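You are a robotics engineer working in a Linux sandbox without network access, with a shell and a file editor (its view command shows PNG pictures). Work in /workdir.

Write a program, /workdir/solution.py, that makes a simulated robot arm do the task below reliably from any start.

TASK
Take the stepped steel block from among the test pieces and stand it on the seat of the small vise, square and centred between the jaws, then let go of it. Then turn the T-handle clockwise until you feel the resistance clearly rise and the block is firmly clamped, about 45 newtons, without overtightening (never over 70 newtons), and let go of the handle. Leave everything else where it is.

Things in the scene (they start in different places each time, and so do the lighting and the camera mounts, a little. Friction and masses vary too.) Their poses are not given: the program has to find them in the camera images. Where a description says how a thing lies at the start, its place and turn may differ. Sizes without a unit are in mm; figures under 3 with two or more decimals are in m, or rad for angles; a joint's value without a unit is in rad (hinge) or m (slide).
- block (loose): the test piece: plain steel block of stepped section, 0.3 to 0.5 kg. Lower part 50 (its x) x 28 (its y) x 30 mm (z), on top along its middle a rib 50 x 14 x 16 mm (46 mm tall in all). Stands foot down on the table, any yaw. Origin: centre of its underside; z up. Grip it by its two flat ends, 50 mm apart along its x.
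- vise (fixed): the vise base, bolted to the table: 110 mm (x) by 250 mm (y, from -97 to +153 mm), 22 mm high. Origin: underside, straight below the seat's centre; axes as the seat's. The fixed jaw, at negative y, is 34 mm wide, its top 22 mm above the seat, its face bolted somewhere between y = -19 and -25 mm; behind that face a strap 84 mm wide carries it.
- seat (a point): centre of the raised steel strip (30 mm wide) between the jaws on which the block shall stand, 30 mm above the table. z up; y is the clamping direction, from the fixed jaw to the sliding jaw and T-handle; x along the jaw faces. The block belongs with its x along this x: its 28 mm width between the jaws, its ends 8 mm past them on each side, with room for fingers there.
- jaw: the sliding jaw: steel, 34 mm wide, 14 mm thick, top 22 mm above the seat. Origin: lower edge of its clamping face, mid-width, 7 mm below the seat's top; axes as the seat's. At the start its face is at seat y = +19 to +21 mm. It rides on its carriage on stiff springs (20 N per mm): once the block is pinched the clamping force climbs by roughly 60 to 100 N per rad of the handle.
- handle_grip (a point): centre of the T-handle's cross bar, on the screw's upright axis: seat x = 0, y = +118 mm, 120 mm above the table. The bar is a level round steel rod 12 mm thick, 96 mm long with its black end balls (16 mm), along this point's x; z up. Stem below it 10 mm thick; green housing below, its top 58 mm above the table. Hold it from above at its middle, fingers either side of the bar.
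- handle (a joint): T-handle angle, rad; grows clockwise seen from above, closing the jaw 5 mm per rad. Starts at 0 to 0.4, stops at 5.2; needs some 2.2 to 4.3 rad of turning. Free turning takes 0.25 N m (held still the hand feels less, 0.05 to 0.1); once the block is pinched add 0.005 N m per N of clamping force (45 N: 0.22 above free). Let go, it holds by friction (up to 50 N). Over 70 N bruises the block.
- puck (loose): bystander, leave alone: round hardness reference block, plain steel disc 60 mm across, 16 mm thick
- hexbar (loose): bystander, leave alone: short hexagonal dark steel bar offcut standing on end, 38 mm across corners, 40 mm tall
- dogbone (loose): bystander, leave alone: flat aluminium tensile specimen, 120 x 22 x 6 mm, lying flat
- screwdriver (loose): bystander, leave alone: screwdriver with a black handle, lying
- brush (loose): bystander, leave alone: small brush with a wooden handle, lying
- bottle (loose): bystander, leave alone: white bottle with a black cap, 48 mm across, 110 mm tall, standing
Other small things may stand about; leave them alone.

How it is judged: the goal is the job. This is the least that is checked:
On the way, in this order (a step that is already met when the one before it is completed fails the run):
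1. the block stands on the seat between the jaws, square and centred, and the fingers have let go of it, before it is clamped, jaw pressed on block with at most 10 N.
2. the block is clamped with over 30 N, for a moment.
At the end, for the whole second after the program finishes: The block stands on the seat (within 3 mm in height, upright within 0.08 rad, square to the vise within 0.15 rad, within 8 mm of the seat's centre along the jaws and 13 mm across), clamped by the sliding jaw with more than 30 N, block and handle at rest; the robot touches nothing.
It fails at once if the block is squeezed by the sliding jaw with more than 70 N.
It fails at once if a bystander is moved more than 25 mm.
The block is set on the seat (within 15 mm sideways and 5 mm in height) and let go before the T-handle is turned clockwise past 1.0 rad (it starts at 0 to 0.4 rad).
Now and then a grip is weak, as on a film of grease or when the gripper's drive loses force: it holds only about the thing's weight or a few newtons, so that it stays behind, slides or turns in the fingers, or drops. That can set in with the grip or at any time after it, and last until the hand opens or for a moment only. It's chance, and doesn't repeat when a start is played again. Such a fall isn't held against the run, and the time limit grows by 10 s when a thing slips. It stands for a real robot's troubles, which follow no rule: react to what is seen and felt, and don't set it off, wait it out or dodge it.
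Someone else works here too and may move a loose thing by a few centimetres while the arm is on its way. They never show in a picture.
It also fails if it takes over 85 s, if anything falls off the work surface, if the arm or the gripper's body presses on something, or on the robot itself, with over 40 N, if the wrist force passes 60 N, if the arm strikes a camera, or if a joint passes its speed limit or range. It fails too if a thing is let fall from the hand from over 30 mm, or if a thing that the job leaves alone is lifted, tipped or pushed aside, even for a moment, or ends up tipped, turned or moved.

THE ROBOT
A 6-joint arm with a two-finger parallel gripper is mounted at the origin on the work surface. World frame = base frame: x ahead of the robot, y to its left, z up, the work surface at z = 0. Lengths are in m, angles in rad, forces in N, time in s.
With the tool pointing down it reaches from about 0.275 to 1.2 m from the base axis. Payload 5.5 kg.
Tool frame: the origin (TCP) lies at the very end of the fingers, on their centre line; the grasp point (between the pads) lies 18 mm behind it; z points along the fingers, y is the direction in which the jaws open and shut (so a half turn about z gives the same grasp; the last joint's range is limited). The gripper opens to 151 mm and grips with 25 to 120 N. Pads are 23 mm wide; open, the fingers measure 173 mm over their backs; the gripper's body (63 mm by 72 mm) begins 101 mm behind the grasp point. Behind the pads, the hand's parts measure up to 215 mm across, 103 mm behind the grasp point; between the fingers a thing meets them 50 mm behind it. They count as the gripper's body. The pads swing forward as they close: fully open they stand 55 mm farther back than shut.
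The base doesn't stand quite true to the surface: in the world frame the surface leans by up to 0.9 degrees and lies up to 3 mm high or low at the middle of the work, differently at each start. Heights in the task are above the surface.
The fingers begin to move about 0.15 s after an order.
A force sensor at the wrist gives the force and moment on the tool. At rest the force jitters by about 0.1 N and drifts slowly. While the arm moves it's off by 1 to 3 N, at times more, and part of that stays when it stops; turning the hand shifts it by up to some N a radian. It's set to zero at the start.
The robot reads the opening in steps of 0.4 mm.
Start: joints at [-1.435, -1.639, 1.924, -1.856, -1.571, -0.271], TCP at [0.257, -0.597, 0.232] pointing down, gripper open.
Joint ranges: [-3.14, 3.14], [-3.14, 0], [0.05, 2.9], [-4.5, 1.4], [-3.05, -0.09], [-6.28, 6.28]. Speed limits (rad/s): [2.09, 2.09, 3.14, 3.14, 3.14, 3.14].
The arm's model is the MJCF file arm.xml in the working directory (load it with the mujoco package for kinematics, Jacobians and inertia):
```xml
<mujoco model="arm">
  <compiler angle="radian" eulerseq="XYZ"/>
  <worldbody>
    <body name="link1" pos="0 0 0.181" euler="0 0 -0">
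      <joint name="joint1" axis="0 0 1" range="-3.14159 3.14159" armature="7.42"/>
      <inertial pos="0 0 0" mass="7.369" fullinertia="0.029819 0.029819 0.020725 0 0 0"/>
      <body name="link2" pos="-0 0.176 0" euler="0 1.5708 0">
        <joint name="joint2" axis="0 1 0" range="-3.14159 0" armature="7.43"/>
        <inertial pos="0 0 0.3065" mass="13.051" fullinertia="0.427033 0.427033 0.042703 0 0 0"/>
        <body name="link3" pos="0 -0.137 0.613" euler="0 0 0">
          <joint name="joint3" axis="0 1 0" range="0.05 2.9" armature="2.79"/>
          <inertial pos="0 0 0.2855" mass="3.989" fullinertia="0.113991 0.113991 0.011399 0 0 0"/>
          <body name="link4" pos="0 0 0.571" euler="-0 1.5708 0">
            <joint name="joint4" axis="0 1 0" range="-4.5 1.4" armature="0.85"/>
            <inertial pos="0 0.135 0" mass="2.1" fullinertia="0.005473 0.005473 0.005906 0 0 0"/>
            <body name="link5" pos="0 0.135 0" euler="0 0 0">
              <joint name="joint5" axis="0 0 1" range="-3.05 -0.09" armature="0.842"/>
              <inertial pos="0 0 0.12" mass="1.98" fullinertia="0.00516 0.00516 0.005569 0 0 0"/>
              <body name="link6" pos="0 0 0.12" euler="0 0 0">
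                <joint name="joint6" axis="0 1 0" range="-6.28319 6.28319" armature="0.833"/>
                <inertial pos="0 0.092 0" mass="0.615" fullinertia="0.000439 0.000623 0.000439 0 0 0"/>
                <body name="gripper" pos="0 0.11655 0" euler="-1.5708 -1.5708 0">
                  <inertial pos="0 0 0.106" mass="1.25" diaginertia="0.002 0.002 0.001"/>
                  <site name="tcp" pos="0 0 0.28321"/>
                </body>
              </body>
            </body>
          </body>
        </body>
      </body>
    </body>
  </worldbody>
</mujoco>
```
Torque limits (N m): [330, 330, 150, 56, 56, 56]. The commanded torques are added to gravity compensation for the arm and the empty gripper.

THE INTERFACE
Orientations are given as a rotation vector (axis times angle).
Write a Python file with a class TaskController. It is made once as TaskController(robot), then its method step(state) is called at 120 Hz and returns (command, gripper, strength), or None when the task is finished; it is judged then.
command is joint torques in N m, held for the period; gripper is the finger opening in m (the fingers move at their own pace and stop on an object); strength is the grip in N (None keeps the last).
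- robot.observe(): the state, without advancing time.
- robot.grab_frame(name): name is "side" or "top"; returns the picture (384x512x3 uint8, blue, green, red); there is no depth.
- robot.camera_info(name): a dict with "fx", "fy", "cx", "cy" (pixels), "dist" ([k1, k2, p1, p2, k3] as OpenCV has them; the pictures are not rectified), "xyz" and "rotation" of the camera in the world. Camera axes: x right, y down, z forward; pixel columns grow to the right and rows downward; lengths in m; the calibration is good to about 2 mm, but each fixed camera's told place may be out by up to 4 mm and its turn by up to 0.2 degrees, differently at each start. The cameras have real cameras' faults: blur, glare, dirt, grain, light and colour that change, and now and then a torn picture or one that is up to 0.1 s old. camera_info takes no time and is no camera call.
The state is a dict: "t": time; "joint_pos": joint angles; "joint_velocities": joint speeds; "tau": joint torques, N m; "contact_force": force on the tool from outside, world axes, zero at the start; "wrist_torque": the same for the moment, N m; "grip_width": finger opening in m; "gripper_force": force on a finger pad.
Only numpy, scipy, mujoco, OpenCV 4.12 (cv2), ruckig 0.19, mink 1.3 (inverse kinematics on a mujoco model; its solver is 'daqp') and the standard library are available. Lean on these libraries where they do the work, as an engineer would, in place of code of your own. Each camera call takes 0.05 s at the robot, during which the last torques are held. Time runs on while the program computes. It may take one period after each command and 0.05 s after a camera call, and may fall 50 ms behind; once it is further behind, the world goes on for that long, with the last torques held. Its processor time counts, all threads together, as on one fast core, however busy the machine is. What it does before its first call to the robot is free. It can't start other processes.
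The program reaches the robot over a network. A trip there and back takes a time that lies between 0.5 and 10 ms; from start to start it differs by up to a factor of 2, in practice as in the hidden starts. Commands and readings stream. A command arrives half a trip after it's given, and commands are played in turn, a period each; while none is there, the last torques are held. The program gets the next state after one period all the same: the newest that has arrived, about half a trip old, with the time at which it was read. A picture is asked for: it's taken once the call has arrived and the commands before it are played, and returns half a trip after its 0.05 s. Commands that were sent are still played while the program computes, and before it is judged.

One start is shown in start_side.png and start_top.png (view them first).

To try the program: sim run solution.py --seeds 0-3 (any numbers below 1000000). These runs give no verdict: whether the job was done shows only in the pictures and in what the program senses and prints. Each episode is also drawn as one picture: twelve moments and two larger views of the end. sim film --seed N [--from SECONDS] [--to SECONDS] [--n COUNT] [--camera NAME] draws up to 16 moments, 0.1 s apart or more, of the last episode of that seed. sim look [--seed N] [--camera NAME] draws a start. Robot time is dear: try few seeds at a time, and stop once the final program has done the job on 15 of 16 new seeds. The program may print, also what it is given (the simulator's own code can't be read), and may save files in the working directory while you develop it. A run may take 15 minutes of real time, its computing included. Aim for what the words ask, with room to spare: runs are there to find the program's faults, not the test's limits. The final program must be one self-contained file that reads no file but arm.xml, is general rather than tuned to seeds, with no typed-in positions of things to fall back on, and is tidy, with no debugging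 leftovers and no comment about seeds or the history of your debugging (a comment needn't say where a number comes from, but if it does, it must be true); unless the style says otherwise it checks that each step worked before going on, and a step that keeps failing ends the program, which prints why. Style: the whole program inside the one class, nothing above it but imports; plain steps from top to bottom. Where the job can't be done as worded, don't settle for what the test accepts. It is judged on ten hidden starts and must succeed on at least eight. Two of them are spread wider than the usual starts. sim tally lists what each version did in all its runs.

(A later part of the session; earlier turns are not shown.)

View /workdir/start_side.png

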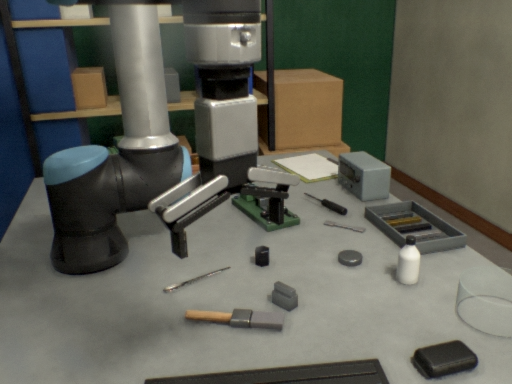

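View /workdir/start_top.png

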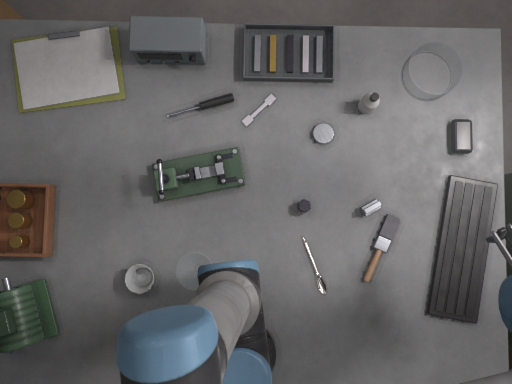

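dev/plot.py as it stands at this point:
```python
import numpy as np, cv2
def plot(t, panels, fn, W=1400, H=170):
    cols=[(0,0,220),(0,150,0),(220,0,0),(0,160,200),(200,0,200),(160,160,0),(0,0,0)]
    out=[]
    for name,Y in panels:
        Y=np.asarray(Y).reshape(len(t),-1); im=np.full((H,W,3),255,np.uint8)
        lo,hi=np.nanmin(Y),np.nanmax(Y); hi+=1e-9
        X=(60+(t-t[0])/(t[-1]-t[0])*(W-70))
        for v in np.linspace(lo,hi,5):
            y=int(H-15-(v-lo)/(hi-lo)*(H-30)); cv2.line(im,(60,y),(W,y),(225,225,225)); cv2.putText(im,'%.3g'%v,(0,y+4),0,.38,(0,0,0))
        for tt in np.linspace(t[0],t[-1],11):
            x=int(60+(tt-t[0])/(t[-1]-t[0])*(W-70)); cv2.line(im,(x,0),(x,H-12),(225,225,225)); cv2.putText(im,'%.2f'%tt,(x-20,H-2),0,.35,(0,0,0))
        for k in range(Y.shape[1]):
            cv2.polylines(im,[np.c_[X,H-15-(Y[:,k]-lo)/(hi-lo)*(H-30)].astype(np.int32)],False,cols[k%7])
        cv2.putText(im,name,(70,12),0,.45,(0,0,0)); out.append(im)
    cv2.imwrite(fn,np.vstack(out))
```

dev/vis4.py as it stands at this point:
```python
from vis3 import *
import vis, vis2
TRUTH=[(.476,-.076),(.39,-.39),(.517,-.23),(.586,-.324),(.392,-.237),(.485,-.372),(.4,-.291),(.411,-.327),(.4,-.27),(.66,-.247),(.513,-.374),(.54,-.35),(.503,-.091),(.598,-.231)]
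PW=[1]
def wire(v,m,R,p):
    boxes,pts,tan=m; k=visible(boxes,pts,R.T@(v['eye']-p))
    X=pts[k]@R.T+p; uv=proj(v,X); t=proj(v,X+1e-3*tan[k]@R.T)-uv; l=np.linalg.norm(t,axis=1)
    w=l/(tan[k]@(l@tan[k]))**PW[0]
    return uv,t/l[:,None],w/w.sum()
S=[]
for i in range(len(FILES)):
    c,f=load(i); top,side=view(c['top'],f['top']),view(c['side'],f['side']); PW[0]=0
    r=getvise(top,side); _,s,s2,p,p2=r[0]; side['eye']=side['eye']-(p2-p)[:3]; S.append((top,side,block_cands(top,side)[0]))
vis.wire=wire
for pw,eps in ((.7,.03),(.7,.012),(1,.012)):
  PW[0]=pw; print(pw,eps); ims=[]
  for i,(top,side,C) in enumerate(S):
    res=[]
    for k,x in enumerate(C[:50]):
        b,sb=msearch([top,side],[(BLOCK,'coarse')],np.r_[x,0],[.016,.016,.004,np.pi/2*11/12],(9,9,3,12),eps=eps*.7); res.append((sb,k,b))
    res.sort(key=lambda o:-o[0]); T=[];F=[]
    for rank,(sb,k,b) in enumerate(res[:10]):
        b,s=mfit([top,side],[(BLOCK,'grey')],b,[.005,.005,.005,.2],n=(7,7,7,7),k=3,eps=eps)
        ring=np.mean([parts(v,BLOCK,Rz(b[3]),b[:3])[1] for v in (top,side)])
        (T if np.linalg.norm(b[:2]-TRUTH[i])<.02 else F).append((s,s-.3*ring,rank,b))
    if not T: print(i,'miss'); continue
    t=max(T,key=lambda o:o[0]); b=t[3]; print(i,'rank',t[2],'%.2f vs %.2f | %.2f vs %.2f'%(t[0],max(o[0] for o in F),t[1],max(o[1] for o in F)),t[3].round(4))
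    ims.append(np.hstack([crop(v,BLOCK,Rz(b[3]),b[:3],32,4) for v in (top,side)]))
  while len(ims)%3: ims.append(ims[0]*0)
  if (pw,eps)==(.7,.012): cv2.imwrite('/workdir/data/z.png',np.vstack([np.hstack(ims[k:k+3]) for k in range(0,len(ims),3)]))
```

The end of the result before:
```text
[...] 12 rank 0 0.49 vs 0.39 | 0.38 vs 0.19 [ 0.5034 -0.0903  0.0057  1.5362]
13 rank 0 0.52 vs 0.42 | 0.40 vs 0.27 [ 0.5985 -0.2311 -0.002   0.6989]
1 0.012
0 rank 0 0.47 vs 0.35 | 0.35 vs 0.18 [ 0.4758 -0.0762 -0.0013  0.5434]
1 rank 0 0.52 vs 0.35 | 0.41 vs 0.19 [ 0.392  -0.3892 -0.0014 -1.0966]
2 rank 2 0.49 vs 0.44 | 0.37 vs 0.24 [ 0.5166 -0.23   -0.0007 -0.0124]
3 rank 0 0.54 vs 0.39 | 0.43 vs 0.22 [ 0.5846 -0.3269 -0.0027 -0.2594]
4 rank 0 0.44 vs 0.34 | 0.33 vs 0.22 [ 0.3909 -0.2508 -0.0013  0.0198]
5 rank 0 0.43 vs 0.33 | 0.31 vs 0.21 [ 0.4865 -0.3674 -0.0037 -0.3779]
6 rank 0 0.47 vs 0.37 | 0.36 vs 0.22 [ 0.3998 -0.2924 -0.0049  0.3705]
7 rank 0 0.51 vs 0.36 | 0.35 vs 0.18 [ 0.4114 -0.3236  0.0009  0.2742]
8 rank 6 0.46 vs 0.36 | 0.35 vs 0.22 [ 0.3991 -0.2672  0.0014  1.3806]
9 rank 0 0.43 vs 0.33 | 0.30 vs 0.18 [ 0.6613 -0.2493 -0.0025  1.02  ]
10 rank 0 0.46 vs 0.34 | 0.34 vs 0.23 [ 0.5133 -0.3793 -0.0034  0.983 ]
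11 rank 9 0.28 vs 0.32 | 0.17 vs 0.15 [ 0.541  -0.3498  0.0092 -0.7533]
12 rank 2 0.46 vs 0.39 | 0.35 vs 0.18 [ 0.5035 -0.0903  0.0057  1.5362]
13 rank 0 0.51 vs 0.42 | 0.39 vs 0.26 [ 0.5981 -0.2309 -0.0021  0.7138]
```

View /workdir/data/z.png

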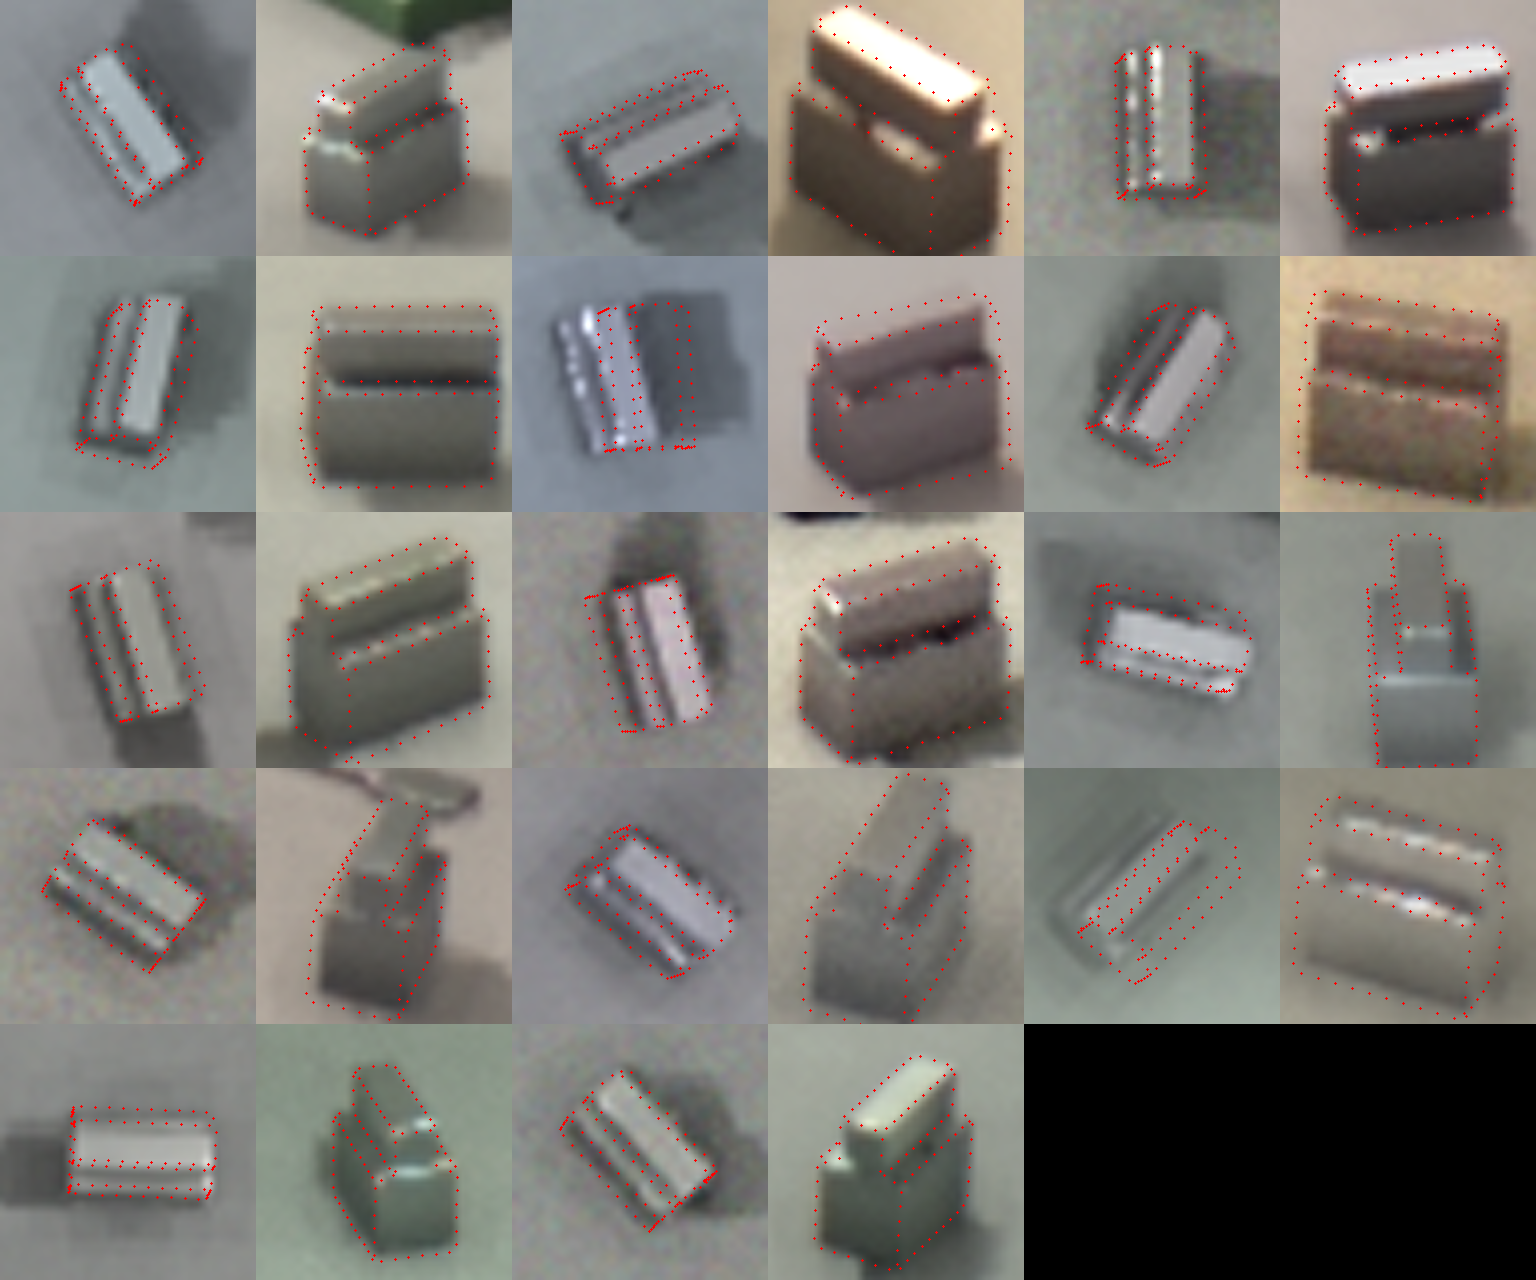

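```bash
cd /workdir/dev; python - <<'E'
s=open('vis4.py').read()
s=s[:s.index('for pw,eps in')]+'''
for eps in (.04,.015):
  print(eps); ims=[]
  for i,(top,side,C) in enumerate(S):
    res=[]; PW[0]=.7; t0=time.time()
    for k,x in enumerate(C[:50]):
        b,sb=msearch([top,side],[(BLOCK,'coarse')],np.r_[x,0],[.016,.016,.004,np.pi/2*11/12],(9,9,3,12),eps=.01)
        ring=np.mean([parts(v,BLOCK,Rz(b[3]),b[:3])[1] for v in (top,side)])
        res.append((sb-.4*ring,k,b))
    res.sort(key=lambda o:-o[0]); T=[];F=[]
    for rank,(sb,k,b) in enumerate(res[:6]):
        PW[0]=0; b[2]=0
        b,s=msearch([top,side],[(BLOCK,'grey')],b,[.014,.014,.009,.36],(15,15,10,9),eps=eps)
        b,s=mfit([top,side],[(BLOCK,'grey')],b,[.002,.002,.002,.08],n=(5,5,5,5),k=2,eps=eps)
        PW[0]=.7; s2=msearch([top,side],[(BLOCK,'grey')],b,[0]*4,[1]*4,eps=eps)[1]
        ring=np.mean([parts(v,BLOCK,Rz(b[3]),b[:3])[1] for v in (top,side)])
        (T if np.linalg.norm(b[:2]-TRUTH[i])<.025 else F).append((s,s2-.4*ring,rank,b))
    if not T: print(i,'miss'); continue
    t=max(T,key=lambda o:o[0]); b=t[3]; t1=time.time()-t0; PW[0]=0
    a,sa=mfit([top],[(BLOCK,'grey')],b,[.004,.004,0,.1],eps=eps); c,sc=mfit([side],[(BLOCK,'grey')],b,[.004,0,.004,.1],eps=eps)
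    print(i,'rank',t[2],'%.2f vs %.2f | %.2f vs %.2f'%(t[0],max(o[0] for o in F),t[1],max(o[1] for o in F)),t[3].round(4),((a-b)*1000).round(1),((c-b)*1000).round(1),'%.2f %.2f t %.1f'%(sa,sc,t1))
    ims.append(np.hstack([crop(v,BLOCK,Rz(b[3]),b[:3],32,4) for v in (top,side)]))
  while len(ims)%3: ims.append(ims[0]*0)
  cv2.imwrite('/workdir/data/z.png',np.vstack([np.hstack(ims[k:k+3]) for k in range(0,len(ims),3)]))
'''
open('vis5.py','w').write('import numpy as np;np.set_printoptions(suppress=True,linewidth=200)\n'+s)
E
python vis5.py
```

View /workdir/data/z.png

```text
0.04
0 rank 0 0.41 vs 0.28 | 0.23 vs 0.07 [ 0.476  -0.0757  0.003   0.5645] [ 0.9  0.1  0.  22.2] [-2.4  0.  -3.4 66.7] 0.51 0.38 t 2.9
1 rank 0 0.47 vs 0.41 | 0.31 vs 0.12 [ 0.3893 -0.3903 -0.0007 -1.1281] [-0.6  1.   0.  -7.4] [ 0.3  0.   0.1 37. ] 0.44 0.52 t 3.1
2 rank 0 0.50 vs 0.39 | 0.30 vs 0.12 [ 0.5167 -0.23   -0.001   0.0258] [ 0.1  0.   0.  -7.4] [  0.3   0.   -0.1 -33.3] 0.52 0.49 t 3.2
3 rank 0 0.53 vs 0.38 | 0.31 vs 0.08 [ 0.586  -0.3243 -0.0047 -0.2894] [ 3.4 -1.3  0.  18.5] [ 0.1  0.   0.1 -7.4] 0.53 0.60 t 2.9
4 rank 0 0.46 vs 0.35 | 0.29 vs 0.08 [ 0.3917 -0.2373 -0.0063  0.2342] [-0.2  0.   0.   3.7] [ 0.2  0.   0.  -3.7] 0.54 0.39 t 3.1
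5 rank 0 0.45 vs 0.38 | 0.20 vs 0.08 [ 0.4857 -0.3727  0.0017 -0.586 ] [ -3.8   4.8   0.  -25.9] [-0.8  0.   0.6 25.9] 0.47 0.52 t 3.3
6 rank 0 0.51 vs 0.31 | 0.27 vs 0.09 [ 0.3993 -0.2913 -0.0053  0.2894] [ 0.2  0.1  0.  -3.7] [ 0.1  0.   0.1 18.5] 0.54 0.48 t 3.1
7 rank 0 0.49 vs 0.37 | 0.25 vs 0.07 [ 0.4107 -0.327   0.003   0.276 ] [ 0.8  0.1  0.  -3.7] [-0.3  0.   0.  11.1] 0.59 0.41 t 3.2
8 rank 0 0.42 vs 0.45 | 0.24 vs 0.12 [ 0.3983 -0.2703  0.0037  1.3632] [-0.7  1.   0.  37. ] [  1.2   0.    0.  -44.4] 0.47 0.41 t 3.5
9 rank 0 0.48 vs 0.40 | 0.22 vs 0.08 [ 0.6597 -0.2477 -0.0023  0.9296] [-1.8 -0.9  0.  -3.7] [1.3 0.  0.4 3.7] 0.61 0.41 t 3.4
10 rank 0 0.42 vs 0.39 | 0.21 vs 0.08 [ 0.5127 -0.3753 -0.005   0.903 ] [-2.3 -2.   0.  -7.4] [ 0.4  0.   0.3 -7.4] 0.51 0.41 t 3.3
11 rank 0 0.37 vs 0.33 | 0.15 vs 0.03 [ 0.5483 -0.3417 -0.0077 -0.7996] [ 0.   0.1  0.  11.1] [ 0.3  0.  -0.1 -7.4] 0.48 0.27 t 3.0
12 rank 1 0.43 vs 0.40 | 0.27 vs 0.05 [ 0.5033 -0.0907  0.006   1.5432] [-0.2  0.   0.  18.5] [  0.3   0.   -0.1 -18.5] 0.55 0.35 t 2.9
13 rank 0 0.47 vs 0.38 | 0.29 vs 0.15 [ 0.5987 -0.231  -0.002   0.7045] [ 0.4  0.2  0.  22.2] [-0.3  0.  -0.3  3.7] 0.56 0.40 t 2.8
0.015
0 rank 0 0.48 vs 0.35 | 0.29 vs 0.13 [ 0.476  -0.0757  0.003   0.5645] [ 0.9  0.1  0.  22.2] [-2.4  0.  -3.4 66.7] 0.58 0.45 t 2.9
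1 rank 0 0.53 vs 0.48 | 0.36 vs 0.17 [ 0.3923 -0.389  -0.0017 -1.0881] [ 0.1 -0.1  0.  -7.4] [ -3.    0.    0.4 -18.5] 0.54 0.56 t 2.8
2 rank 0 0.56 vs 0.44 | 0.35 vs 0.16 [ 0.5167 -0.23   -0.001   0.0258] [ 0.2  0.   0.  -7.4] [  0.2   0.    0.  -33.3] 0.59 0.55 t 2.8
3 rank 0 0.61 vs 0.44 | 0.40 vs 0.14 [ 0.5857 -0.3247 -0.0043 -0.316 ] [ 4.1 -1.   0.  48.1] [ 0.1  0.   0.  25.9] 0.61 0.69 t 2.9
4 rank 0 0.54 vs 0.41 | 0.36 vs 0.12 [ 0.3917 -0.2373 -0.0063  0.2342] [-0.2 -0.1  0.   0. ] [ 0.2  0.   0.1 -7.4] 0.63 0.46 t 3.6
5 rank 0 0.53 vs 0.44 | 0.28 vs 0.13 [ 0.4853 -0.367  -0.0013 -0.576 ] [-3.8 -3.6  0.  18.5] [ 2.   0.  -0.7 14.8] 0.53 0.59 t 3.5
6 rank 0 0.58 vs 0.36 | 0.33 vs 0.07 [ 0.3997 -0.2913 -0.0053  0.2894] [0.3 0.2 0.  0. ] [-0.3  0.   0.3 22.2] 0.63 0.54 t 3.7
7 rank 0 0.55 vs 0.42 | 0.31 vs 0.11 [ 0.411  -0.3267  0.0033  0.276 ] [  0.3  -0.1   0.  -11.1] [-0.4  0.  -0.4 18.5] 0.65 0.48 t 3.5
8 rank 0 0.49 vs 0.49 | 0.31 vs 0.16 [ 0.3983 -0.271   0.004   1.3632] [-0.7  1.8  0.  37. ] [  0.8   0.    0.1 -40.7] 0.54 0.50 t 3.0
9 rank 0 0.54 vs 0.47 | 0.28 vs 0.14 [ 0.6597 -0.2477 -0.0023  0.9296] [-2.2 -1.1  0.   7.4] [1.3 0.  0.4 3.7] 0.67 0.47 t 3.3
10 rank 0 0.51 vs 0.46 | 0.29 vs 0.14 [ 0.5127 -0.3753 -0.005   0.903 ] [-2.3 -2.   0.  -3.7] [ 0.4  0.   0.3 -7.4] 0.59 0.51 t 3.5
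11 rank 0 0.48 vs 0.40 | 0.23 vs 0.08 [ 0.5483 -0.3417 -0.0077 -0.7996] [0.1 0.1 0.  3.7] [ 0.3  0.  -0.1 -7.4] 0.60 0.36 t 3.5
12 rank 0 0.51 vs 0.46 | 0.33 vs 0.10 [ 0.5033 -0.0907  0.006   1.5432] [-0.2  0.   0.  18.5] [  0.3   0.   -0.1 -18.5] 0.64 0.41 t 2.8
13 rank 0 0.54 vs 0.43 | 0.35 vs 0.15 [ 0.5987 -0.2307 -0.0023  0.7078] [ 0.9 -0.2  0.  33.3] [-0.6  0.   0.1 11.1] 0.63 0.47 t 2.9
```

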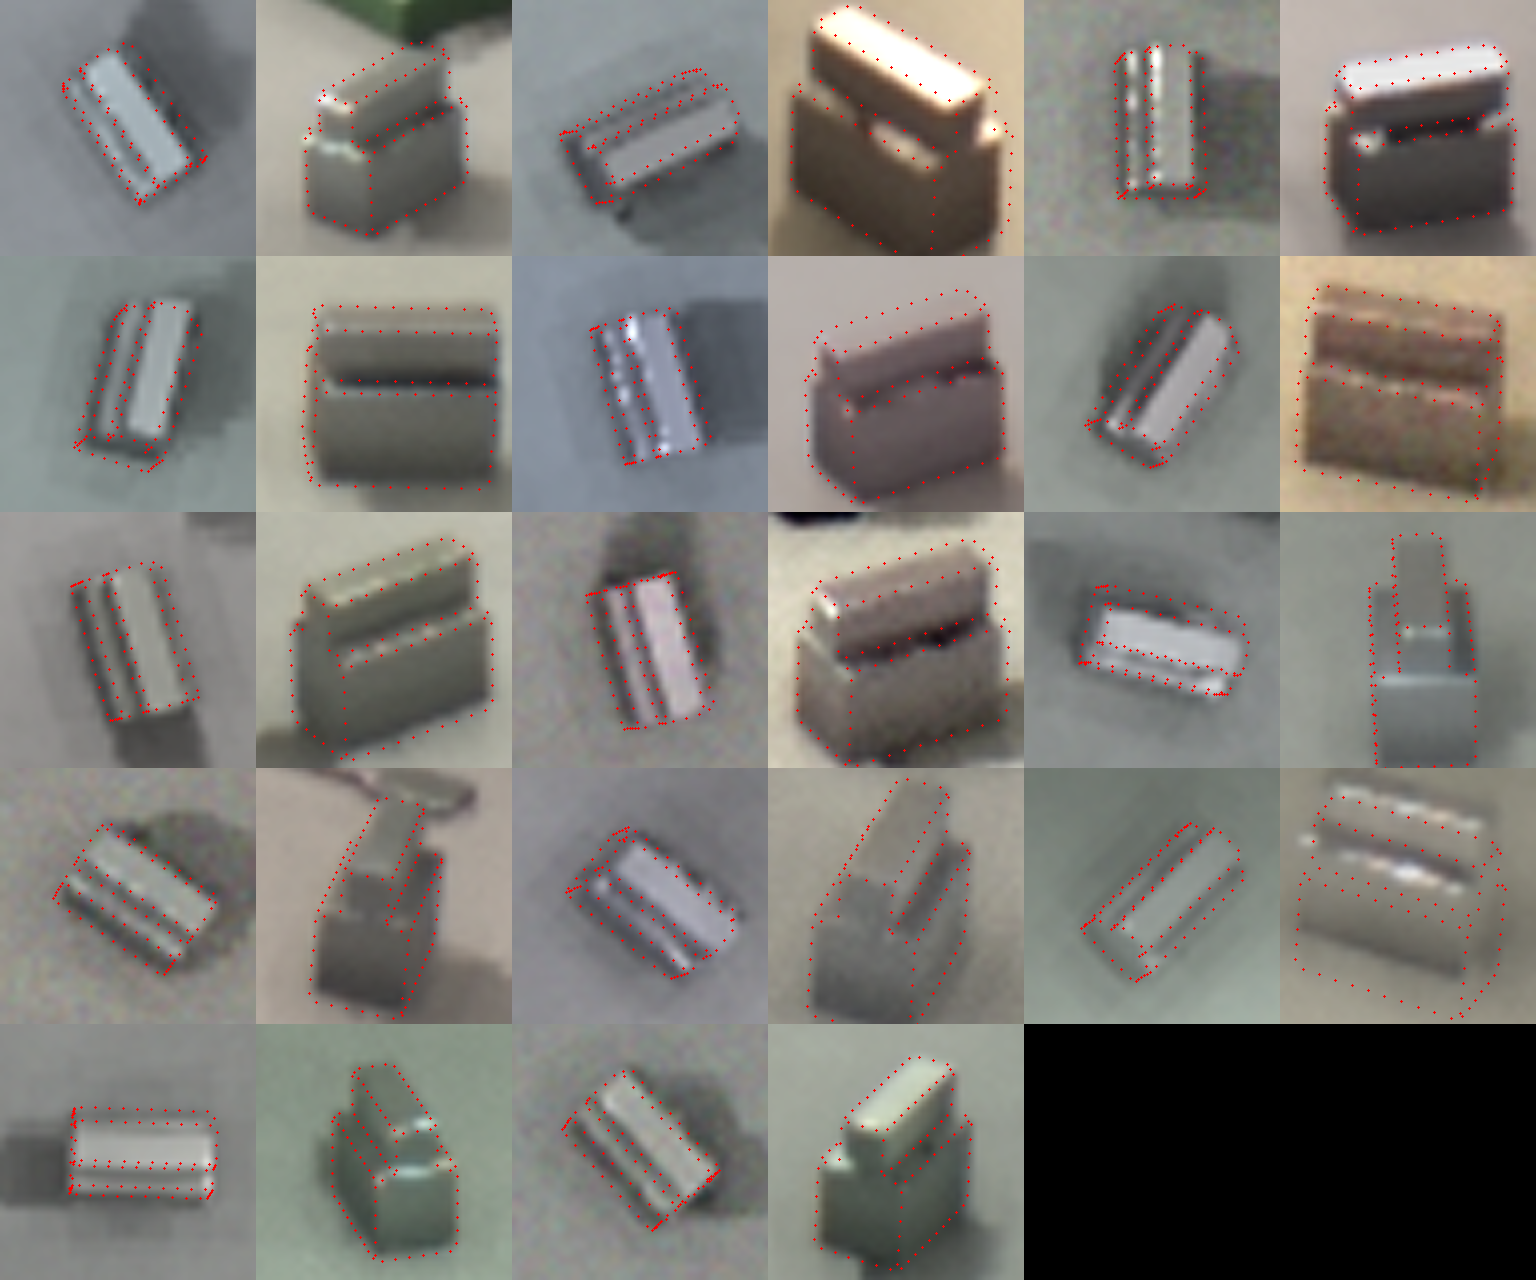

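```bash
cd /workdir; cat > solution.py <<'E'
import itertools
import time
from collections import deque
from types import SimpleNamespace

import cv2
import mink
import mujoco
import numpy as np
import ruckig
from scipy import ndimage
from scipy.spatial.transform import Rotation


class TaskController:
    """Stands the stepped block in the vise and clamps it.

    The job is a generator, read from the top in job(): every yield is one control period.
    A thing's pose is (x, y, z, yaw); the hand's pose adds a tilt about the closing axis.
    """

    DT = 1 / 120
    KP = np.array([4000.0, 4000.0, 1700.0, 450.0, 450.0, 400.0])
    KD = np.array([280.0, 280.0, 105.0, 25.0, 25.0, 25.0])
    KI = 2 * KP
    UP = np.array([0.0, 0.0, 1.0])
    LOOK_FROM = np.array([0.32, -0.56, 0.47])   # the hand is out of both cameras' way here
    TRAVEL_HEIGHT = 0.19
    FINGER_LINK = 0.0793                        # pads on such a link swing back 55 mm at 151 mm
    GRIP_FORCE = 80.0
    TOUCH_FORCE = 3.5

    # Shapes are lists of boxes (x from, x to, y from, y to, z from, z to) in mm.
    BLOCK_SHAPE = [(-25, 25, -14, 14, 0, 30), (-25, 25, -7, 7, 30, 46)]
    GREEN_SHAPE = [(-55, 55, -97, 153, 0, 22), (-26, 26, 92, 144, 22, 58)]
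    STEEL_SHAPE = [(-17, 17, 20, 34, 22, 52), (-17, 17, -42, -22, 22, 52),
                   (-15, 15, -22, 20, 22, 30), (-5, 5, 113, 123, 58, 114)]
    BAR_SHAPE = [(-40, 40, -6, 6, -1, 1), (-47, -33, -7, 7, -1, 1), (33, 47, -7, 7, -1, 1)]
    SEAT = np.array([0.0, 0.0, 0.030])          # in the vise's frame
    HANDLE = np.array([0.0, 0.118, 0.120])
    BLOCK_LENGTH, BLOCK_WIDTH, BLOCK_HEIGHT = 0.050, 0.028, 0.046
    BAR_LENGTH, BAR_THICKNESS = 0.096, 0.012
    JAW_HEIGHT = 0.022
    GRIP_HEIGHT = 0.012                         # finger tips above the block's underside
    CLAMP_FORCE = 45.0
    TORQUE_PER_NEWTON = 0.005

    class Failure(Exception):
        """A step that cannot be made to work."""

    def __init__(self, robot):
        cv2.setNumThreads(1)
        self.model = mujoco.MjModel.from_xml_path("arm.xml")
        self.data = mujoco.MjData(self.model)
        self.reference = mink.Configuration(self.model)
        self.tcp_task = mink.FrameTask("tcp", "site", position_cost=1.0, orientation_cost=0.5)
        self.block_model = [(self.wireframe(self.BLOCK_SHAPE, 5), "grey")]
        self.bar_model = [(self.wireframe(self.BAR_SHAPE, 5), "grey")]
        self.vise_model = [(self.wireframe(self.GREEN_SHAPE, 8), "green"),
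                           (self.wireframe(self.GREEN_SHAPE + self.STEEL_SHAPE, 7), "grey")]

        self.robot = robot
        self.top, self.side = self.camera("top"), self.camera("side")
        self.history = deque(maxlen=12)
        self.sense(robot.observe())
        axes = self.data.site("tcp").xmat.reshape(3, 3)
        self.pose = np.r_[self.tcp, np.arctan2(axes[1, 0], axes[0, 0]), 0.0]
        self.reference.update(self.state["joint_pos"])
        self.follow_pose()
        self.velocity = np.zeros(6)
        self.holding_torque = np.zeros(6)
        self.opening = self.state["grip_width"]
        self.coasting = False
        self.yielding = False
        self.script = self.job()

    def step(self, state):
        self.clock = time.process_time()
        self.sense(state)
        try:
            next(self.script)
        except StopIteration:
            return None
        except self.Failure as failure:
            print(f"Stopped: {failure}.")
            return None
        return self.torques(), self.opening, self.GRIP_FORCE

    # ------------------------------------------------------------------ the job

    def job(self):
        yield from self.wait(0.05)
        yield from self.look()
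        yield from self.find_vise()
        yield from self.feel_vise()
        block = yield from self.find_block()

        for _ in range(5):
            if (yield from self.pick(block)) and (yield from self.place()):
                break
            yield from self.look()
            block = yield from self.find_block()
        else:
            raise self.Failure("the block could not be set on the seat")

        for _ in range(4):
            if (yield from self.tighten()):
                break
        else:
            raise self.Failure("the handle could not be turned tight")
        yield from self.wait(0.3)

    def say(self, text):
        print(f"{self.state['t']:5.1f} s  {text}")

    def feel_vise(self):
        """The cameras may be out by more than the room between the jaws, so touch the T-handle
        from three sides, without turning it, and correct the vise and the cameras by that."""
        bar = self.place_of(self.vise, self.HANDLE)
        yaw = self.nearest_yaw(self.bar_yaw, np.pi / 4)
        self.opening = 0.0
        yield from self.move(bar + 0.05 * self.UP, yaw)
        yield from self.fingers(0.0)
        yield from self.move(bar + 0.02 * self.UP)
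        contact = yield from self.touch(-self.UP, 0.03)
        if contact is None:
            raise self.Failure("the T-handle is not where it was seen")
        bar[2] = contact[2] - self.BAR_THICKNESS / 2

        for yaw, size in ((yaw, self.BAR_THICKNESS), (yaw - np.pi / 2, self.BAR_LENGTH)):
            yield from self.move(np.r_[self.pose[:2], bar[2] + 0.015])
            self.opening = size + 0.032
            yield from self.move(bar + 0.015 * self.UP, yaw)
            yield from self.fingers(self.opening)
            clear = yield from self.lower(bar[2] - 0.014 - self.swing(self.opening))
            across = self.turn(yaw)[:, 1]
            contact = (yield from self.touch(across, 0.032)) if clear else None
            if contact is None:
                raise self.Failure("the fingers did not find the sides of the T-handle")
            bar += across * (across @ (contact - bar) - (self.state["grip_width"] - size) / 2)
            yield from self.move(np.r_[bar[:2], self.pose[2]])
        yield from self.rise()

        correction = bar - self.place_of(self.vise, self.HANDLE)
        self.vise[:3] += correction
        for camera in (self.top, self.side):
            camera.eye = camera.eye + correction
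        yield from self.align_cameras()
        self.say(f"felt the vise, {np.round(1000 * correction, 1)} mm from where it was seen")

    def pick(self, block):
        """Grip the block by its ends and lift it. False if it has moved or does not come along."""
        yaw = self.nearest_yaw(block[3] + np.pi / 2, 0.0)
        self.opening = self.BLOCK_LENGTH + 0.026
        yield from self.move(np.r_[block[:2], self.TRAVEL_HEIGHT], yaw)
        yield from self.move(block[:3] + (self.BLOCK_HEIGHT + 0.02) * self.UP)
        if not (yield from self.seen_at(block, 0.004)):
            self.say("the block is no longer where it was")
            return False
        empty = self.force()
        if not (yield from self.lower(block[2] + self.GRIP_HEIGHT - self.swing(self.BLOCK_LENGTH))):
            self.say("the fingers met something on the way down")
            return False
        yield from self.fingers(0.0)
        if not self.holds(self.BLOCK_LENGTH):
            self.say("the fingers did not close firmly on the block's ends")
            yield from self.fingers(self.BLOCK_LENGTH + 0.026)
            return False
        yield from self.move(self.pose[:3] + 0.015 * self.UP)
        yield from self.wait(0.2)
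        weight = (empty - self.force())[2]
        self.say(f"lifted {weight:.1f} N")
        return True

    def place(self):
        """Carry the block over, centre it between the jaws by feel, set it down and let go."""
        seat = self.place_of(self.vise, self.SEAT)
        across = self.turn(self.vise[3])[:, 1]
        hand = self.GRIP_HEIGHT - self.swing(self.BLOCK_LENGTH)
        yaw = self.nearest_yaw(self.vise[3] + np.pi / 2, self.pose[3])
        height = seat[2] + hand + 0.095
        yield from self.move(np.r_[self.pose[:2], height])
        yield from self.move(np.r_[seat[:2], height], yaw)
        yield from self.move(seat + (hand + self.JAW_HEIGHT + 0.012) * self.UP)
        if not self.holds(self.BLOCK_LENGTH):
            self.say("lost the block")
            return False
        if not (yield from self.lower(seat[2] + hand + 0.009, 0.025)):
            raise self.Failure("the block did not enter the jaws")
        fixed = yield from self.touch(-across, 0.02)
        sliding = yield from self.touch(across, 0.025)
        if fixed is None or sliding is None:
            raise self.Failure("the jaws were not felt")
        self.play = across @ (sliding - fixed)
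        self.say(f"jaws at {1000 * across @ (fixed - seat):.1f} {1000 * across @ (sliding - seat):.1f}")
        yield from self.move((fixed + sliding) / 2)
        contact = yield from self.touch(-self.UP, 0.02)
        self.say(f"seat at {1000 * (contact[2] - seat[2] - hand):.1f}")
        yield from self.fingers(self.BLOCK_LENGTH + 0.026)
        yield from self.rise()
        yield from self.move(np.r_[self.place_of(self.vise, self.HANDLE)[:2], self.TRAVEL_HEIGHT],
                             self.nearest_yaw(self.bar_yaw, 0.9))
        yield from self.seen_at(np.r_[seat, self.vise[3]], 0.004)
        return True

    def tighten(self):
        bar = self.place_of(self.vise, self.HANDLE)
        yield from self.fingers(0.04)
        yield from self.lower(bar[2] - 0.013)
        yield from self.wait(0.2)
        zero = self.moment()
        self.yielding = True
        yield from self.fingers(0.0)
        start, free, speed = self.pose[3], [], 0.0
        while start - self.pose[3] < 4.6:
            speed = min(0.7, speed + 3 * self.DT)
            self.pose[3] -= speed * self.DT
            yield
            turned = start - self.pose[3]
            torque = self.moment() - zero
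            if 0.4 < turned < 1.5:
                free.append(torque)
            if turned > 1.5 and torque - np.median(free) > 0.2:
                break
        while speed > 0:
            speed -= 10 * self.DT
            self.pose[3] -= speed * self.DT
            yield
        self.say(f"turned {turned:.2f} free {np.median(free):.3f} play {self.play / .005:.2f}")
        yield from self.wait(0.3)
        yield from self.fingers(0.04)
        self.yielding = False
        yield from self.rise()
        return True

    # ------------------------------------------------------------------ seeing

    def camera(self, name):
        """A camera whose pictures are rectified and doubled in size."""
        info = self.robot.camera_info(name)
        lens = np.array([[info["fx"], 0, info["cx"]], [0, info["fy"], info["cy"]], [0, 0, 1]])
        doubled = np.array([[2, 0, 0.5], [0, 2, 0.5], [0, 0, 1]]) @ lens
        maps = cv2.initUndistortRectifyMap(lens, np.array(info["dist"]), None, doubled,
                                           (1024, 768), cv2.CV_16SC2)
        matrix = doubled @ Rotation.from_rotvec(info["rotation"]).as_matrix().T
        return SimpleNamespace(name=name, maps=maps, matrix=matrix, eye=np.array(info["xyz"]))

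    def look(self):
        yield from self.rise()
        yield from self.move(self.LOOK_FROM, self.nearest_yaw(self.pose[3], self.pose[3]), 0.0)
        yield from self.photograph(self.top, self.side)

    def photograph(self, *cameras):
        """Store each camera's edge maps, from the median of three pictures against torn ones."""
        yield from self.wait(0.1)
        for camera in cameras:
            frames = []
            for _ in range(3):
                self.coasting = True
                yield
                frames.append(self.robot.grab_frame(camera.name))
                self.coasting = False
                self.clock = time.process_time()
                yield from self.wait(0.1)
            a, b, c = frames
            median = np.maximum(np.minimum(a, b), np.minimum(np.maximum(a, b), c))
            blue, green, red = cv2.split(np.log(median.astype(np.float32) + 12))
            grey, camera.green = (cv2.remap(image, *camera.maps, cv2.INTER_CUBIC,
                                            borderMode=cv2.BORDER_REPLICATE)
                                  for image in ((blue + green + red) / 3, green - (blue + red) / 2))
            camera.edges = {}
            for kind, image, blur in (("grey", grey, 0.8), ("coarse", grey, 1.8),
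                                      ("green", camera.green, 1.5)):
                yield from self.pace()
                image = cv2.GaussianBlur(image, (0, 0), blur)
                camera.edges[kind] = cv2.merge([cv2.Sobel(image, -1, 1, 0, scale=0.25),
                                                cv2.Sobel(image, -1, 0, 1, scale=0.25)])

    def find_vise(self):
        """Fit the vise to the green patch of its size, either way round; then fit its T-handle."""
        green = cv2.GaussianBlur(self.top.green, (0, 0), 2)
        green -= np.median(green[::8, ::8])
        patches = []
        for level in (0.03, 0.045, 0.065, 0.09, 0.13):
            mask = (green > level).astype(np.uint8)
            for outline in cv2.findContours(mask, cv2.RETR_LIST, cv2.CHAIN_APPROX_SIMPLE)[0]:
                if len(outline) > 30:
                    points = self.unproject(self.top, outline[:, 0], 0.022)[:, :2]
                    centre, size, angle = cv2.minAreaRect(1000 * points.astype(np.float32))
                    misfit = abs(min(size) - 110) + abs(max(size) - 250)
                    yaw = np.radians(angle + 90 * (size[0] > size[1]))
                    patches.append((misfit, np.r_[centre, 0] / 1000, yaw))
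            yield from self.pace()
        best = 0.0
        for _, centre, yaw in sorted(patches, key=lambda patch: patch[0])[:2]:
            for yaw in (yaw, yaw + np.pi):
                guess = np.r_[centre - 0.028 * self.turn(yaw)[:, 1], yaw]
                pose, above = yield from self.fit([self.top], self.vise_model, guess,
                                                  (0.012, 0.012, 0, 0.06), 0.02)
                _, beside = yield from self.search([self.side], self.vise_model, pose,
                                                   (0.02, 0, 0.02, 0))
                if above + beside > best:
                    best, self.vise = above + beside, pose
        if best < 0.5:
            raise self.Failure("the vise was not found")
        yield from self.align_cameras()
        guess = np.r_[self.place_of(self.vise, self.HANDLE), self.vise[3] - 0.2]
        bar, score = yield from self.fit([self.top], self.bar_model, guess, (0.004, 0.004, 0, 0.35), 0.05)
        self.bar_yaw = bar[3]
        self.say(f"vise {self.vise.round(3)} {best:.2f} bar {self.vise[3] - bar[3]:.2f} {score:.2f} {1000 * self.turn(-self.vise[3]) @ (bar - guess)[:3]}")

    def align_cameras(self):
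        """Shift each camera across its view until it shows the vise where the vise is."""
        for camera, span in ((self.top, (0.008, 0.008, 0, 0)), (self.side, (0.02, 0, 0.02, 0))):
            seen, _ = yield from self.fit([camera], self.vise_model, self.vise, span)
            camera.eye = camera.eye + (self.vise - seen)[:3]

    def find_block(self):
        """Try the block's shape on every small thing within reach that both cameras show."""
        cameras = (self.top, self.side)
        grid = np.mgrid[0.1:1.0:0.004, -0.7:0.7:0.004, 0:1][..., 0].transpose(1, 2, 0)
        grid[..., 2] = self.vise[2]
        isolation = []
        for camera in cameras:
            busy = cv2.magnitude(*cv2.split(camera.edges["grey"]))
            busy = cv2.GaussianBlur(busy / (busy + 0.05), (0, 0), 1.5)
            pixels = self.project(camera, grid + 0.023 * self.UP).astype(np.float32)
            camera.busy = cv2.remap(busy, pixels, None, cv2.INTER_LINEAR, borderValue=0.0)
            yield from self.pace()
        busy = self.top.busy
        isolation = cv2.GaussianBlur(busy, (0, 0), 3) - cv2.GaussianBlur(busy, (0, 0), 9)
        isolation *= cv2.GaussianBlur(self.side.busy, (0, 0), 3) ** 0.5
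        peaks = (isolation == ndimage.maximum_filter(isolation, 9)) & (isolation > 0)
        peaks &= np.hypot(grid[..., 0], grid[..., 1]) > 0.275
        spots = grid[peaks][np.argsort(-isolation[peaks])[:30]]

        coarse_model = [(self.block_model[0][0], "coarse")]
        rough = []
        for k, spot in enumerate(spots):
            pose, score = yield from self.search(cameras, coarse_model, np.r_[spot, 0],
                                                 (0.016, 0.016, 0.004, 1.44), 0.004, 0.262, balance=0.7)
            rough.append((score - 0.4 * self.clutter(pose), pose, k))
        fine = []
        for _, pose, k in sorted(rough, key=lambda found: -found[0])[:3]:
            pose[2] = self.vise[2]
            pose, _ = yield from self.fit(cameras, self.block_model, pose, (0.014, 0.014, 0.010, 0.36), 0.09)
            _, score = yield from self.search(cameras, self.block_model, pose, (0.002, 0, 0, 0), balance=0.7)
            fine.append((score - 0.4 * self.clutter(pose), pose, k))
        score, pose, k = max(fine, key=lambda found: found[0])
        self.say(f"block {pose.round(4)} {k} {[round(float(f[0]), 2) for f in fine]}")
        if score < 0.15:
            raise self.Failure("the block was not found")
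        return pose

    def seen_at(self, block, tolerance):
        """Whether the side camera, which the hand does not hide, shows the block at this pose."""
        before, s0 = yield from self.fit([self.side], self.block_model, block, (0.006, 0, 0.004, 0))
        yield from self.photograph(self.side)
        now, score = yield from self.fit([self.side], self.block_model, before, (0.012, 0, 0.012, 0))
        self.say(f"seen {np.round(1000 * (before - block), 1)} {np.round(1000 * (now - before), 1)} {s0:.2f} {score:.2f}")
        return score > 0.6 * s0 and np.linalg.norm(now - before) < tolerance

    def clutter(self, block):
        """How many edges there are in a ring round the block's outline, 0 to 1."""
        points = self.block_model[0][0].points @ self.turn(block[3]).T + block[:3]
        rays = np.array([self.turn(angle)[:2, 0] for angle in np.arange(0, 2 * np.pi, 0.1)])
        strength = []
        for camera in (self.top, self.side):
            pixels = self.project(camera, points)
            centre = pixels.mean(0)
            hull = cv2.convexHull(pixels.astype(np.float32))[:, 0]
            ring = centre + rays * (((hull - centre) @ rays.T).max(0) + np.array([[6], [8], [10]]))[..., None]
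            slopes = cv2.remap(camera.edges["grey"], ring.astype(np.float32), None, cv2.INTER_LINEAR)
            strength.append(np.linalg.norm(slopes, axis=-1))
        return np.mean(np.array(strength) / (np.array(strength) + 0.03))

    @staticmethod
    def wireframe(shape, spacing):
        """Points along the edges of a union of boxes, with the edges' directions."""
        boxes = np.reshape(shape, (-1, 3, 2))
        points, axes = [], []
        for box, axis in itertools.product(boxes, range(3)):
            count = max(1, round(np.ptp(box[axis]) / spacing))
            ticks = list(box)
            ticks[axis] = np.linspace(*box[axis], 2 * count + 1)[1::2]
            points += itertools.product(*ticks)
            axes += [axis] * 4 * count
        points = np.array(points)
        octants = points[:, None, None] + np.array(list(itertools.product((-0.1, 0.1), repeat=3)))[:, None]
        solid = ((octants > boxes[..., 0]) & (octants < boxes[..., 1])).all(-1).any(-1).sum(-1)
        crease = np.isin(solid, (2, 6))
        return SimpleNamespace(boxes=boxes / 1000, points=points[crease] / 1000,
                               tangents=np.eye(3)[axes][crease])

    def match(self, camera, frame, kind, pose, offsets, balance):
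        """How well the visible edges lie along the picture's, for each offset from the pose.
        A balance near 1 makes the shape's three edge directions count alike, however long."""
        axes = self.turn(pose[3])
        sight = (camera.eye - pose[:3]) @ axes - frame.points
        hits = (frame.boxes + (2e-5, -2e-5) - frame.points[:, None, :, None]) / sight[:, None, :, None]
        enter, leave = hits.min(-1).max(-1), hits.max(-1).min(-1)
        visible = ~((enter < leave) & (leave > 0)).any(1)
        points, tangents = frame.points[visible] @ axes.T + pose[:3], frame.tangents[visible]

        pixels = self.project(camera, points)
        along = self.project(camera, points + 0.001 * tangents @ axes.T) - pixels
        length = np.linalg.norm(along, axis=1)
        weights = length / (tangents @ (length @ tangents)) ** balance
        u, v = (along.T / length).astype(np.float32)
        shifts = self.project(camera, pose[:3] + offsets) - self.project(camera, pose[:3])
        samples = pixels.astype(np.float32) + shifts.astype(np.float32)[:, None]
        du, dv = cv2.split(cv2.remap(camera.edges[kind], samples, None, cv2.INTER_LINEAR))
        agreement = (abs(du * v - dv * u) - abs(du * u + dv * v)) / (cv2.magnitude(du, dv) + 0.02)
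        return agreement @ (weights / weights.sum()).astype(np.float32)

    def search(self, cameras, model, pose, span, step=0.002, yaw_step=1.0, balance=0.0):
        """The best pose on a grid within +-span of the given one, and its score."""
        ticks = [size * np.arange(-round(half / size), round(half / size) + 1)
                 for half, size in zip(span, (step, step, step, yaw_step))]
        offsets = np.stack(np.meshgrid(*ticks[:3], indexing="ij"), -1)
        scores = np.zeros((len(ticks[3]),) + offsets.shape[:3])
        for (i, yaw), camera, (frame, kind) in itertools.product(enumerate(ticks[3]), cameras, model):
            score = self.match(camera, frame, kind, pose + (0, 0, 0, yaw), offsets.reshape(-1, 3),
                               balance).reshape(offsets.shape[:3])
            if len(cameras) > 1 and camera is self.side:
                # The two views may disagree a little from side to side.
                slack = 0.01 * abs(np.arange(-2, 3)) * step / 0.002
                score = ndimage.grey_dilation(score, structure=-slack.reshape(-1, 1, 1) ** 2 * 100, mode="nearest")
            scores[i] += score / (len(cameras) * len(model))
            yield from self.pace()
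        i, *cell = np.unravel_index(scores.argmax(), scores.shape)
        return pose + np.r_[offsets[tuple(cell)], ticks[3][i]], scores.max()

    def fit(self, cameras, model, pose, span, yaw_step=1.0):
        """A search on a 2 mm grid, then on a finer one round its best pose."""
        pose, _ = yield from self.search(cameras, model, pose, span, 0.002, yaw_step)
        near = np.minimum(span, (0.002, 0.002, 0.002, 0.75 * yaw_step))
        return (yield from self.search(cameras, model, pose, near, 0.0005, yaw_step / 4))

    @staticmethod
    def project(camera, points):
        rays = (points - camera.eye) @ camera.matrix.T
        return rays[..., :2] / rays[..., 2:]

    @staticmethod
    def unproject(camera, pixels, height):
        rays = np.c_[pixels, np.ones(len(pixels))] @ np.linalg.inv(camera.matrix).T
        return camera.eye + rays * (height - camera.eye[2]) / rays[:, 2:]

    def pace(self):
        """Give the arm its control periods in the course of a long computation."""
        for _ in range(int((time.process_time() - self.clock) / (0.6 * self.DT))):
            yield

    # ------------------------------------------------------------------ geometry

    @staticmethod
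    def turn(yaw):
        c, s = np.cos(yaw), np.sin(yaw)
        return np.array([[c, -s, 0], [s, c, 0], [0, 0, 1]])

    def place_of(self, pose, point):
        return pose[:3] + self.turn(pose[3]) @ point

    @staticmethod
    def nearest_yaw(yaw, wanted):
        """Of the yaws that give the same grasp, the one nearest the wanted one."""
        return yaw + np.pi * round((wanted - yaw) / np.pi)

    def swing(self, opening):
        """How far the finger tips stand behind the TCP at this opening."""
        return self.FINGER_LINK - np.sqrt(self.FINGER_LINK ** 2 - (opening / 2) ** 2)

    # ------------------------------------------------------------------ moving and feeling

    def wait(self, seconds):
        for _ in range(round(seconds / self.DT)):
            yield

    def move(self, position, yaw=None, tilt=None, speed=0.6, stop=lambda: False):
        """Move the hand in a straight line. If stop() comes true, brake and return False."""
        plan, out = ruckig.InputParameter(5), ruckig.OutputParameter(5)
        plan.current_position = self.pose
        plan.target_position = [*position, self.pose[3] if yaw is None else yaw,
                                self.pose[4] if tilt is None else tilt]
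        plan.max_velocity = [speed] * 3 + [1.8, 1.0]
        plan.max_acceleration = [min(1.5, 12 * speed)] * 3 + [6.0, 3.0]
        plan.max_jerk = [12.0] * 3 + [40.0, 20.0]
        plan.synchronization = ruckig.Synchronization.Phase
        planner, result, arrived = ruckig.Ruckig(5, self.DT), ruckig.Result.Working, True
        while result == ruckig.Result.Working:
            if arrived and stop():
                arrived = False
                plan.control_interface = ruckig.ControlInterface.Velocity
                plan.max_acceleration = [2.0] * 3 + [6.0, 3.0]
                plan.max_jerk = [40.0] * 5
            result = planner.update(plan, out)
            out.pass_to_input(plan)
            self.pose = np.array(out.new_position)
            yield
        return arrived

    def rise(self):
        yield from self.move(np.r_[self.pose[:2], max(self.pose[2], self.TRAVEL_HEIGHT)])

    def touch(self, direction, reach, speed=0.022):
        """Creep along a direction until something is felt. Returns the TCP's place then, or None."""
        yield from self.wait(0.15)
        before, contact = self.force(), []

        def felt():
            if (before - self.force(3)) @ direction > self.TOUCH_FORCE:
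                contact.append(self.history[-3].tcp)
            return bool(contact)

        yield from self.move(self.pose[:3] + reach * direction, speed=speed, stop=felt)
        if not contact:
            return None
        yield from self.move(contact[0] - 0.0005 * direction, speed=0.05)
        return contact[0]

    def lower(self, height, speed=0.06):
        """Go down to a height. False if something is in the way."""
        return (yield from self.touch(-self.UP, self.pose[2] - height, speed)) is None

    def fingers(self, opening):
        """Order an opening and wait until the fingers have reached it or stopped on something."""
        self.opening = opening
        for tick in range(360):
            widths = [reading.width for reading in self.history]
            if np.ptp(widths) < 0.0005 and (tick > 42 or abs(widths[-1] - opening) < 0.001):
                return
            yield

    def holds(self, size):
        return abs(self.state["grip_width"] - size) < 0.003

    def force(self, count=12):
        return np.mean([reading.force for reading in self.history][-count:], axis=0)

    def moment(self):
        return np.mean([reading.moment for reading in self.history])

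    def sense(self, state):
        self.state = state
        self.data.qpos[:] = state["joint_pos"]
        mujoco.mj_forward(self.model, self.data)
        self.tcp = self.data.site("tcp").xpos.copy()
        self.history.append(SimpleNamespace(tcp=self.tcp, force=np.array(state["contact_force"]),
                                            moment=state["wrist_torque"][2], width=state["grip_width"]))

    def follow_pose(self):
        """Advance the joint reference to the hand's pose; returns the joint speeds that takes."""
        axes = Rotation.from_euler("ZXY", [self.pose[3], np.pi, self.pose[4]]).as_matrix()
        self.tcp_task.set_target(mink.SE3.from_rotation_and_translation(mink.SO3.from_matrix(axes),
                                                                        self.pose[:3]))
        velocity = mink.solve_ik(self.reference, [self.tcp_task], self.DT, "daqp", 1e-9)
        self.reference.integrate_inplace(velocity, self.DT)
        return velocity

    def torques(self):
        """Joint PID with inertia feed-forward. When yielding, the hand's place gives way to forces;
        when coasting, only the steady torque is sent, since a camera call freezes the command."""
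        error = self.reference.q - self.state["joint_pos"]
        if self.yielding:
            self.pose[:3] += 5 * self.DT * (self.tcp - self.pose[:3])
        else:
            self.holding_torque += self.KI * error * self.DT
        velocity = self.follow_pose()
        inertial = np.zeros(6)
        mujoco.mj_mulM(self.model, self.data, inertial, (velocity - self.velocity) / self.DT)
        self.velocity = velocity
        if self.coasting:
            return self.holding_torque.copy()
        return (self.holding_torque + (0 if self.yielding else inertial) + self.KP * error
                + self.KD * (velocity - self.state["joint_velocities"]))
E
cat > dev/wrap.py <<'E'

import pickle
_Base=TaskController
class _Rob:
    def __init__(s,r): s.r=r; s.frames=[]; s.t=0
    def observe(s): return s.r.observe()
    def camera_info(s,n): return s.r.camera_info(n)
    def grab_frame(s,n):
        f=s.r.grab_frame(n); s.frames.append((s.t,n,f)); return f
class TaskController(_Base):
    def __init__(s,robot):
        s.L=[]; s.ev=[]; s.rob=_Rob(robot); super().__init__(s.rob); s.saved=False
    def say(s,text):
        s.ev.append((s.state['t'],text,s.top.eye.copy(),s.side.eye.copy(),getattr(s,'vise',np.zeros(4)).copy())); super().say(text)
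    def dump(s):
        cams={c:s.rob.camera_info(c) for c in ('side','top')}
        tag='%05d'%(int(abs(cams['top']['xyz'][0])*1e8)%100000); print('tag',tag)
        pickle.dump(dict(cams=cams,frames=s.rob.frames,L=np.array(s.L),ev=s.ev),open(f'data/run_{tag}.pkl','wb'))
    def step(s,st):
        s.rob.t=st['t']
        try: out=super().step(st)
        except Exception:
            import traceback; print(traceback.format_exc()); out=None
        s.L.append(np.r_[st['t'],s.tcp,s.pose,st['contact_force'],st['wrist_torque'],st['grip_width'],st['gripper_force'],s.opening,st['joint_pos'],st['tau']])
        if out is None or (not s.saved and (st['t']>84 or np.linalg.norm(st['contact_force'])>45)): s.saved=True; s.dump()
        return out
E
cat > dev/go.sh <<'E'
cd /workdir; cat solution.py dev/wrap.py > dev/logged.py; sim run dev/logged.py --seeds $1
E
cat > dev/show.py <<'E'
import pickle,sys;sys.path.insert(0,'/workdir/dev');from plot import *
D=pickle.load(open(f'/workdir/data/run_{sys.argv[1]}.pkl','rb'));L=D['L']
if len(sys.argv)>2: L=L[(L[:,0]>float(sys.argv[2]))&(L[:,0]<float(sys.argv[3]))]
plot(L[:,0],[('z',L[:,3]),('err',L[:,1:4]-L[:,4:7]),('yaw',L[:,7]),('F',L[:,9:12]),('Mxy',L[:,12:14]),('Mz',L[:,14]),('w',L[:,[15,17]]),('gf',L[:,16]),('dt',np.gradient(L[:,0]))],'/workdir/data/p.png',H=150)
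E
bash dev/go.sh 0
```

```text
seed 0: ran (40.32 s)
  peaks (forces smoothed over 0.04 s; joint_speed as a share of its limit): {'wrist_N': 19.03, 'joint_speed': 0.7}
  printed:
      2.6 s  vise [0.551 0.033 0.    5.895] 0.91 bar 0.35 0.45 [-3.36546176  2.94510902  0.        ]
     13.7 s  felt the vise, [-0.2 -6.6  4.1] mm from where it was seen
     15.0 s  block [ 5.875e-01 -3.315e-01 -4.000e-04 -2.845e-01] 2 [0.39, 0.13, 0.06]
     18.8 s  seen [-1.  0.  0.  0.] [-0.5  0.   0.   0. ] 0.67 0.66
     21.1 s  lifted 3.7 N
     26.3 s  jaws at -6.4 4.6
     27.4 s  seat at -1.2
     30.4 s  seen [5.5 0.  5.  0. ] [-1.   0.   2.5  0. ] 0.23 0.51
     37.3 s  turned 2.73 free 0.282 play 2.20
    tag 31138
seed 0 drawn, picture: /workdir/pics/film_20_0.png
1 run
```

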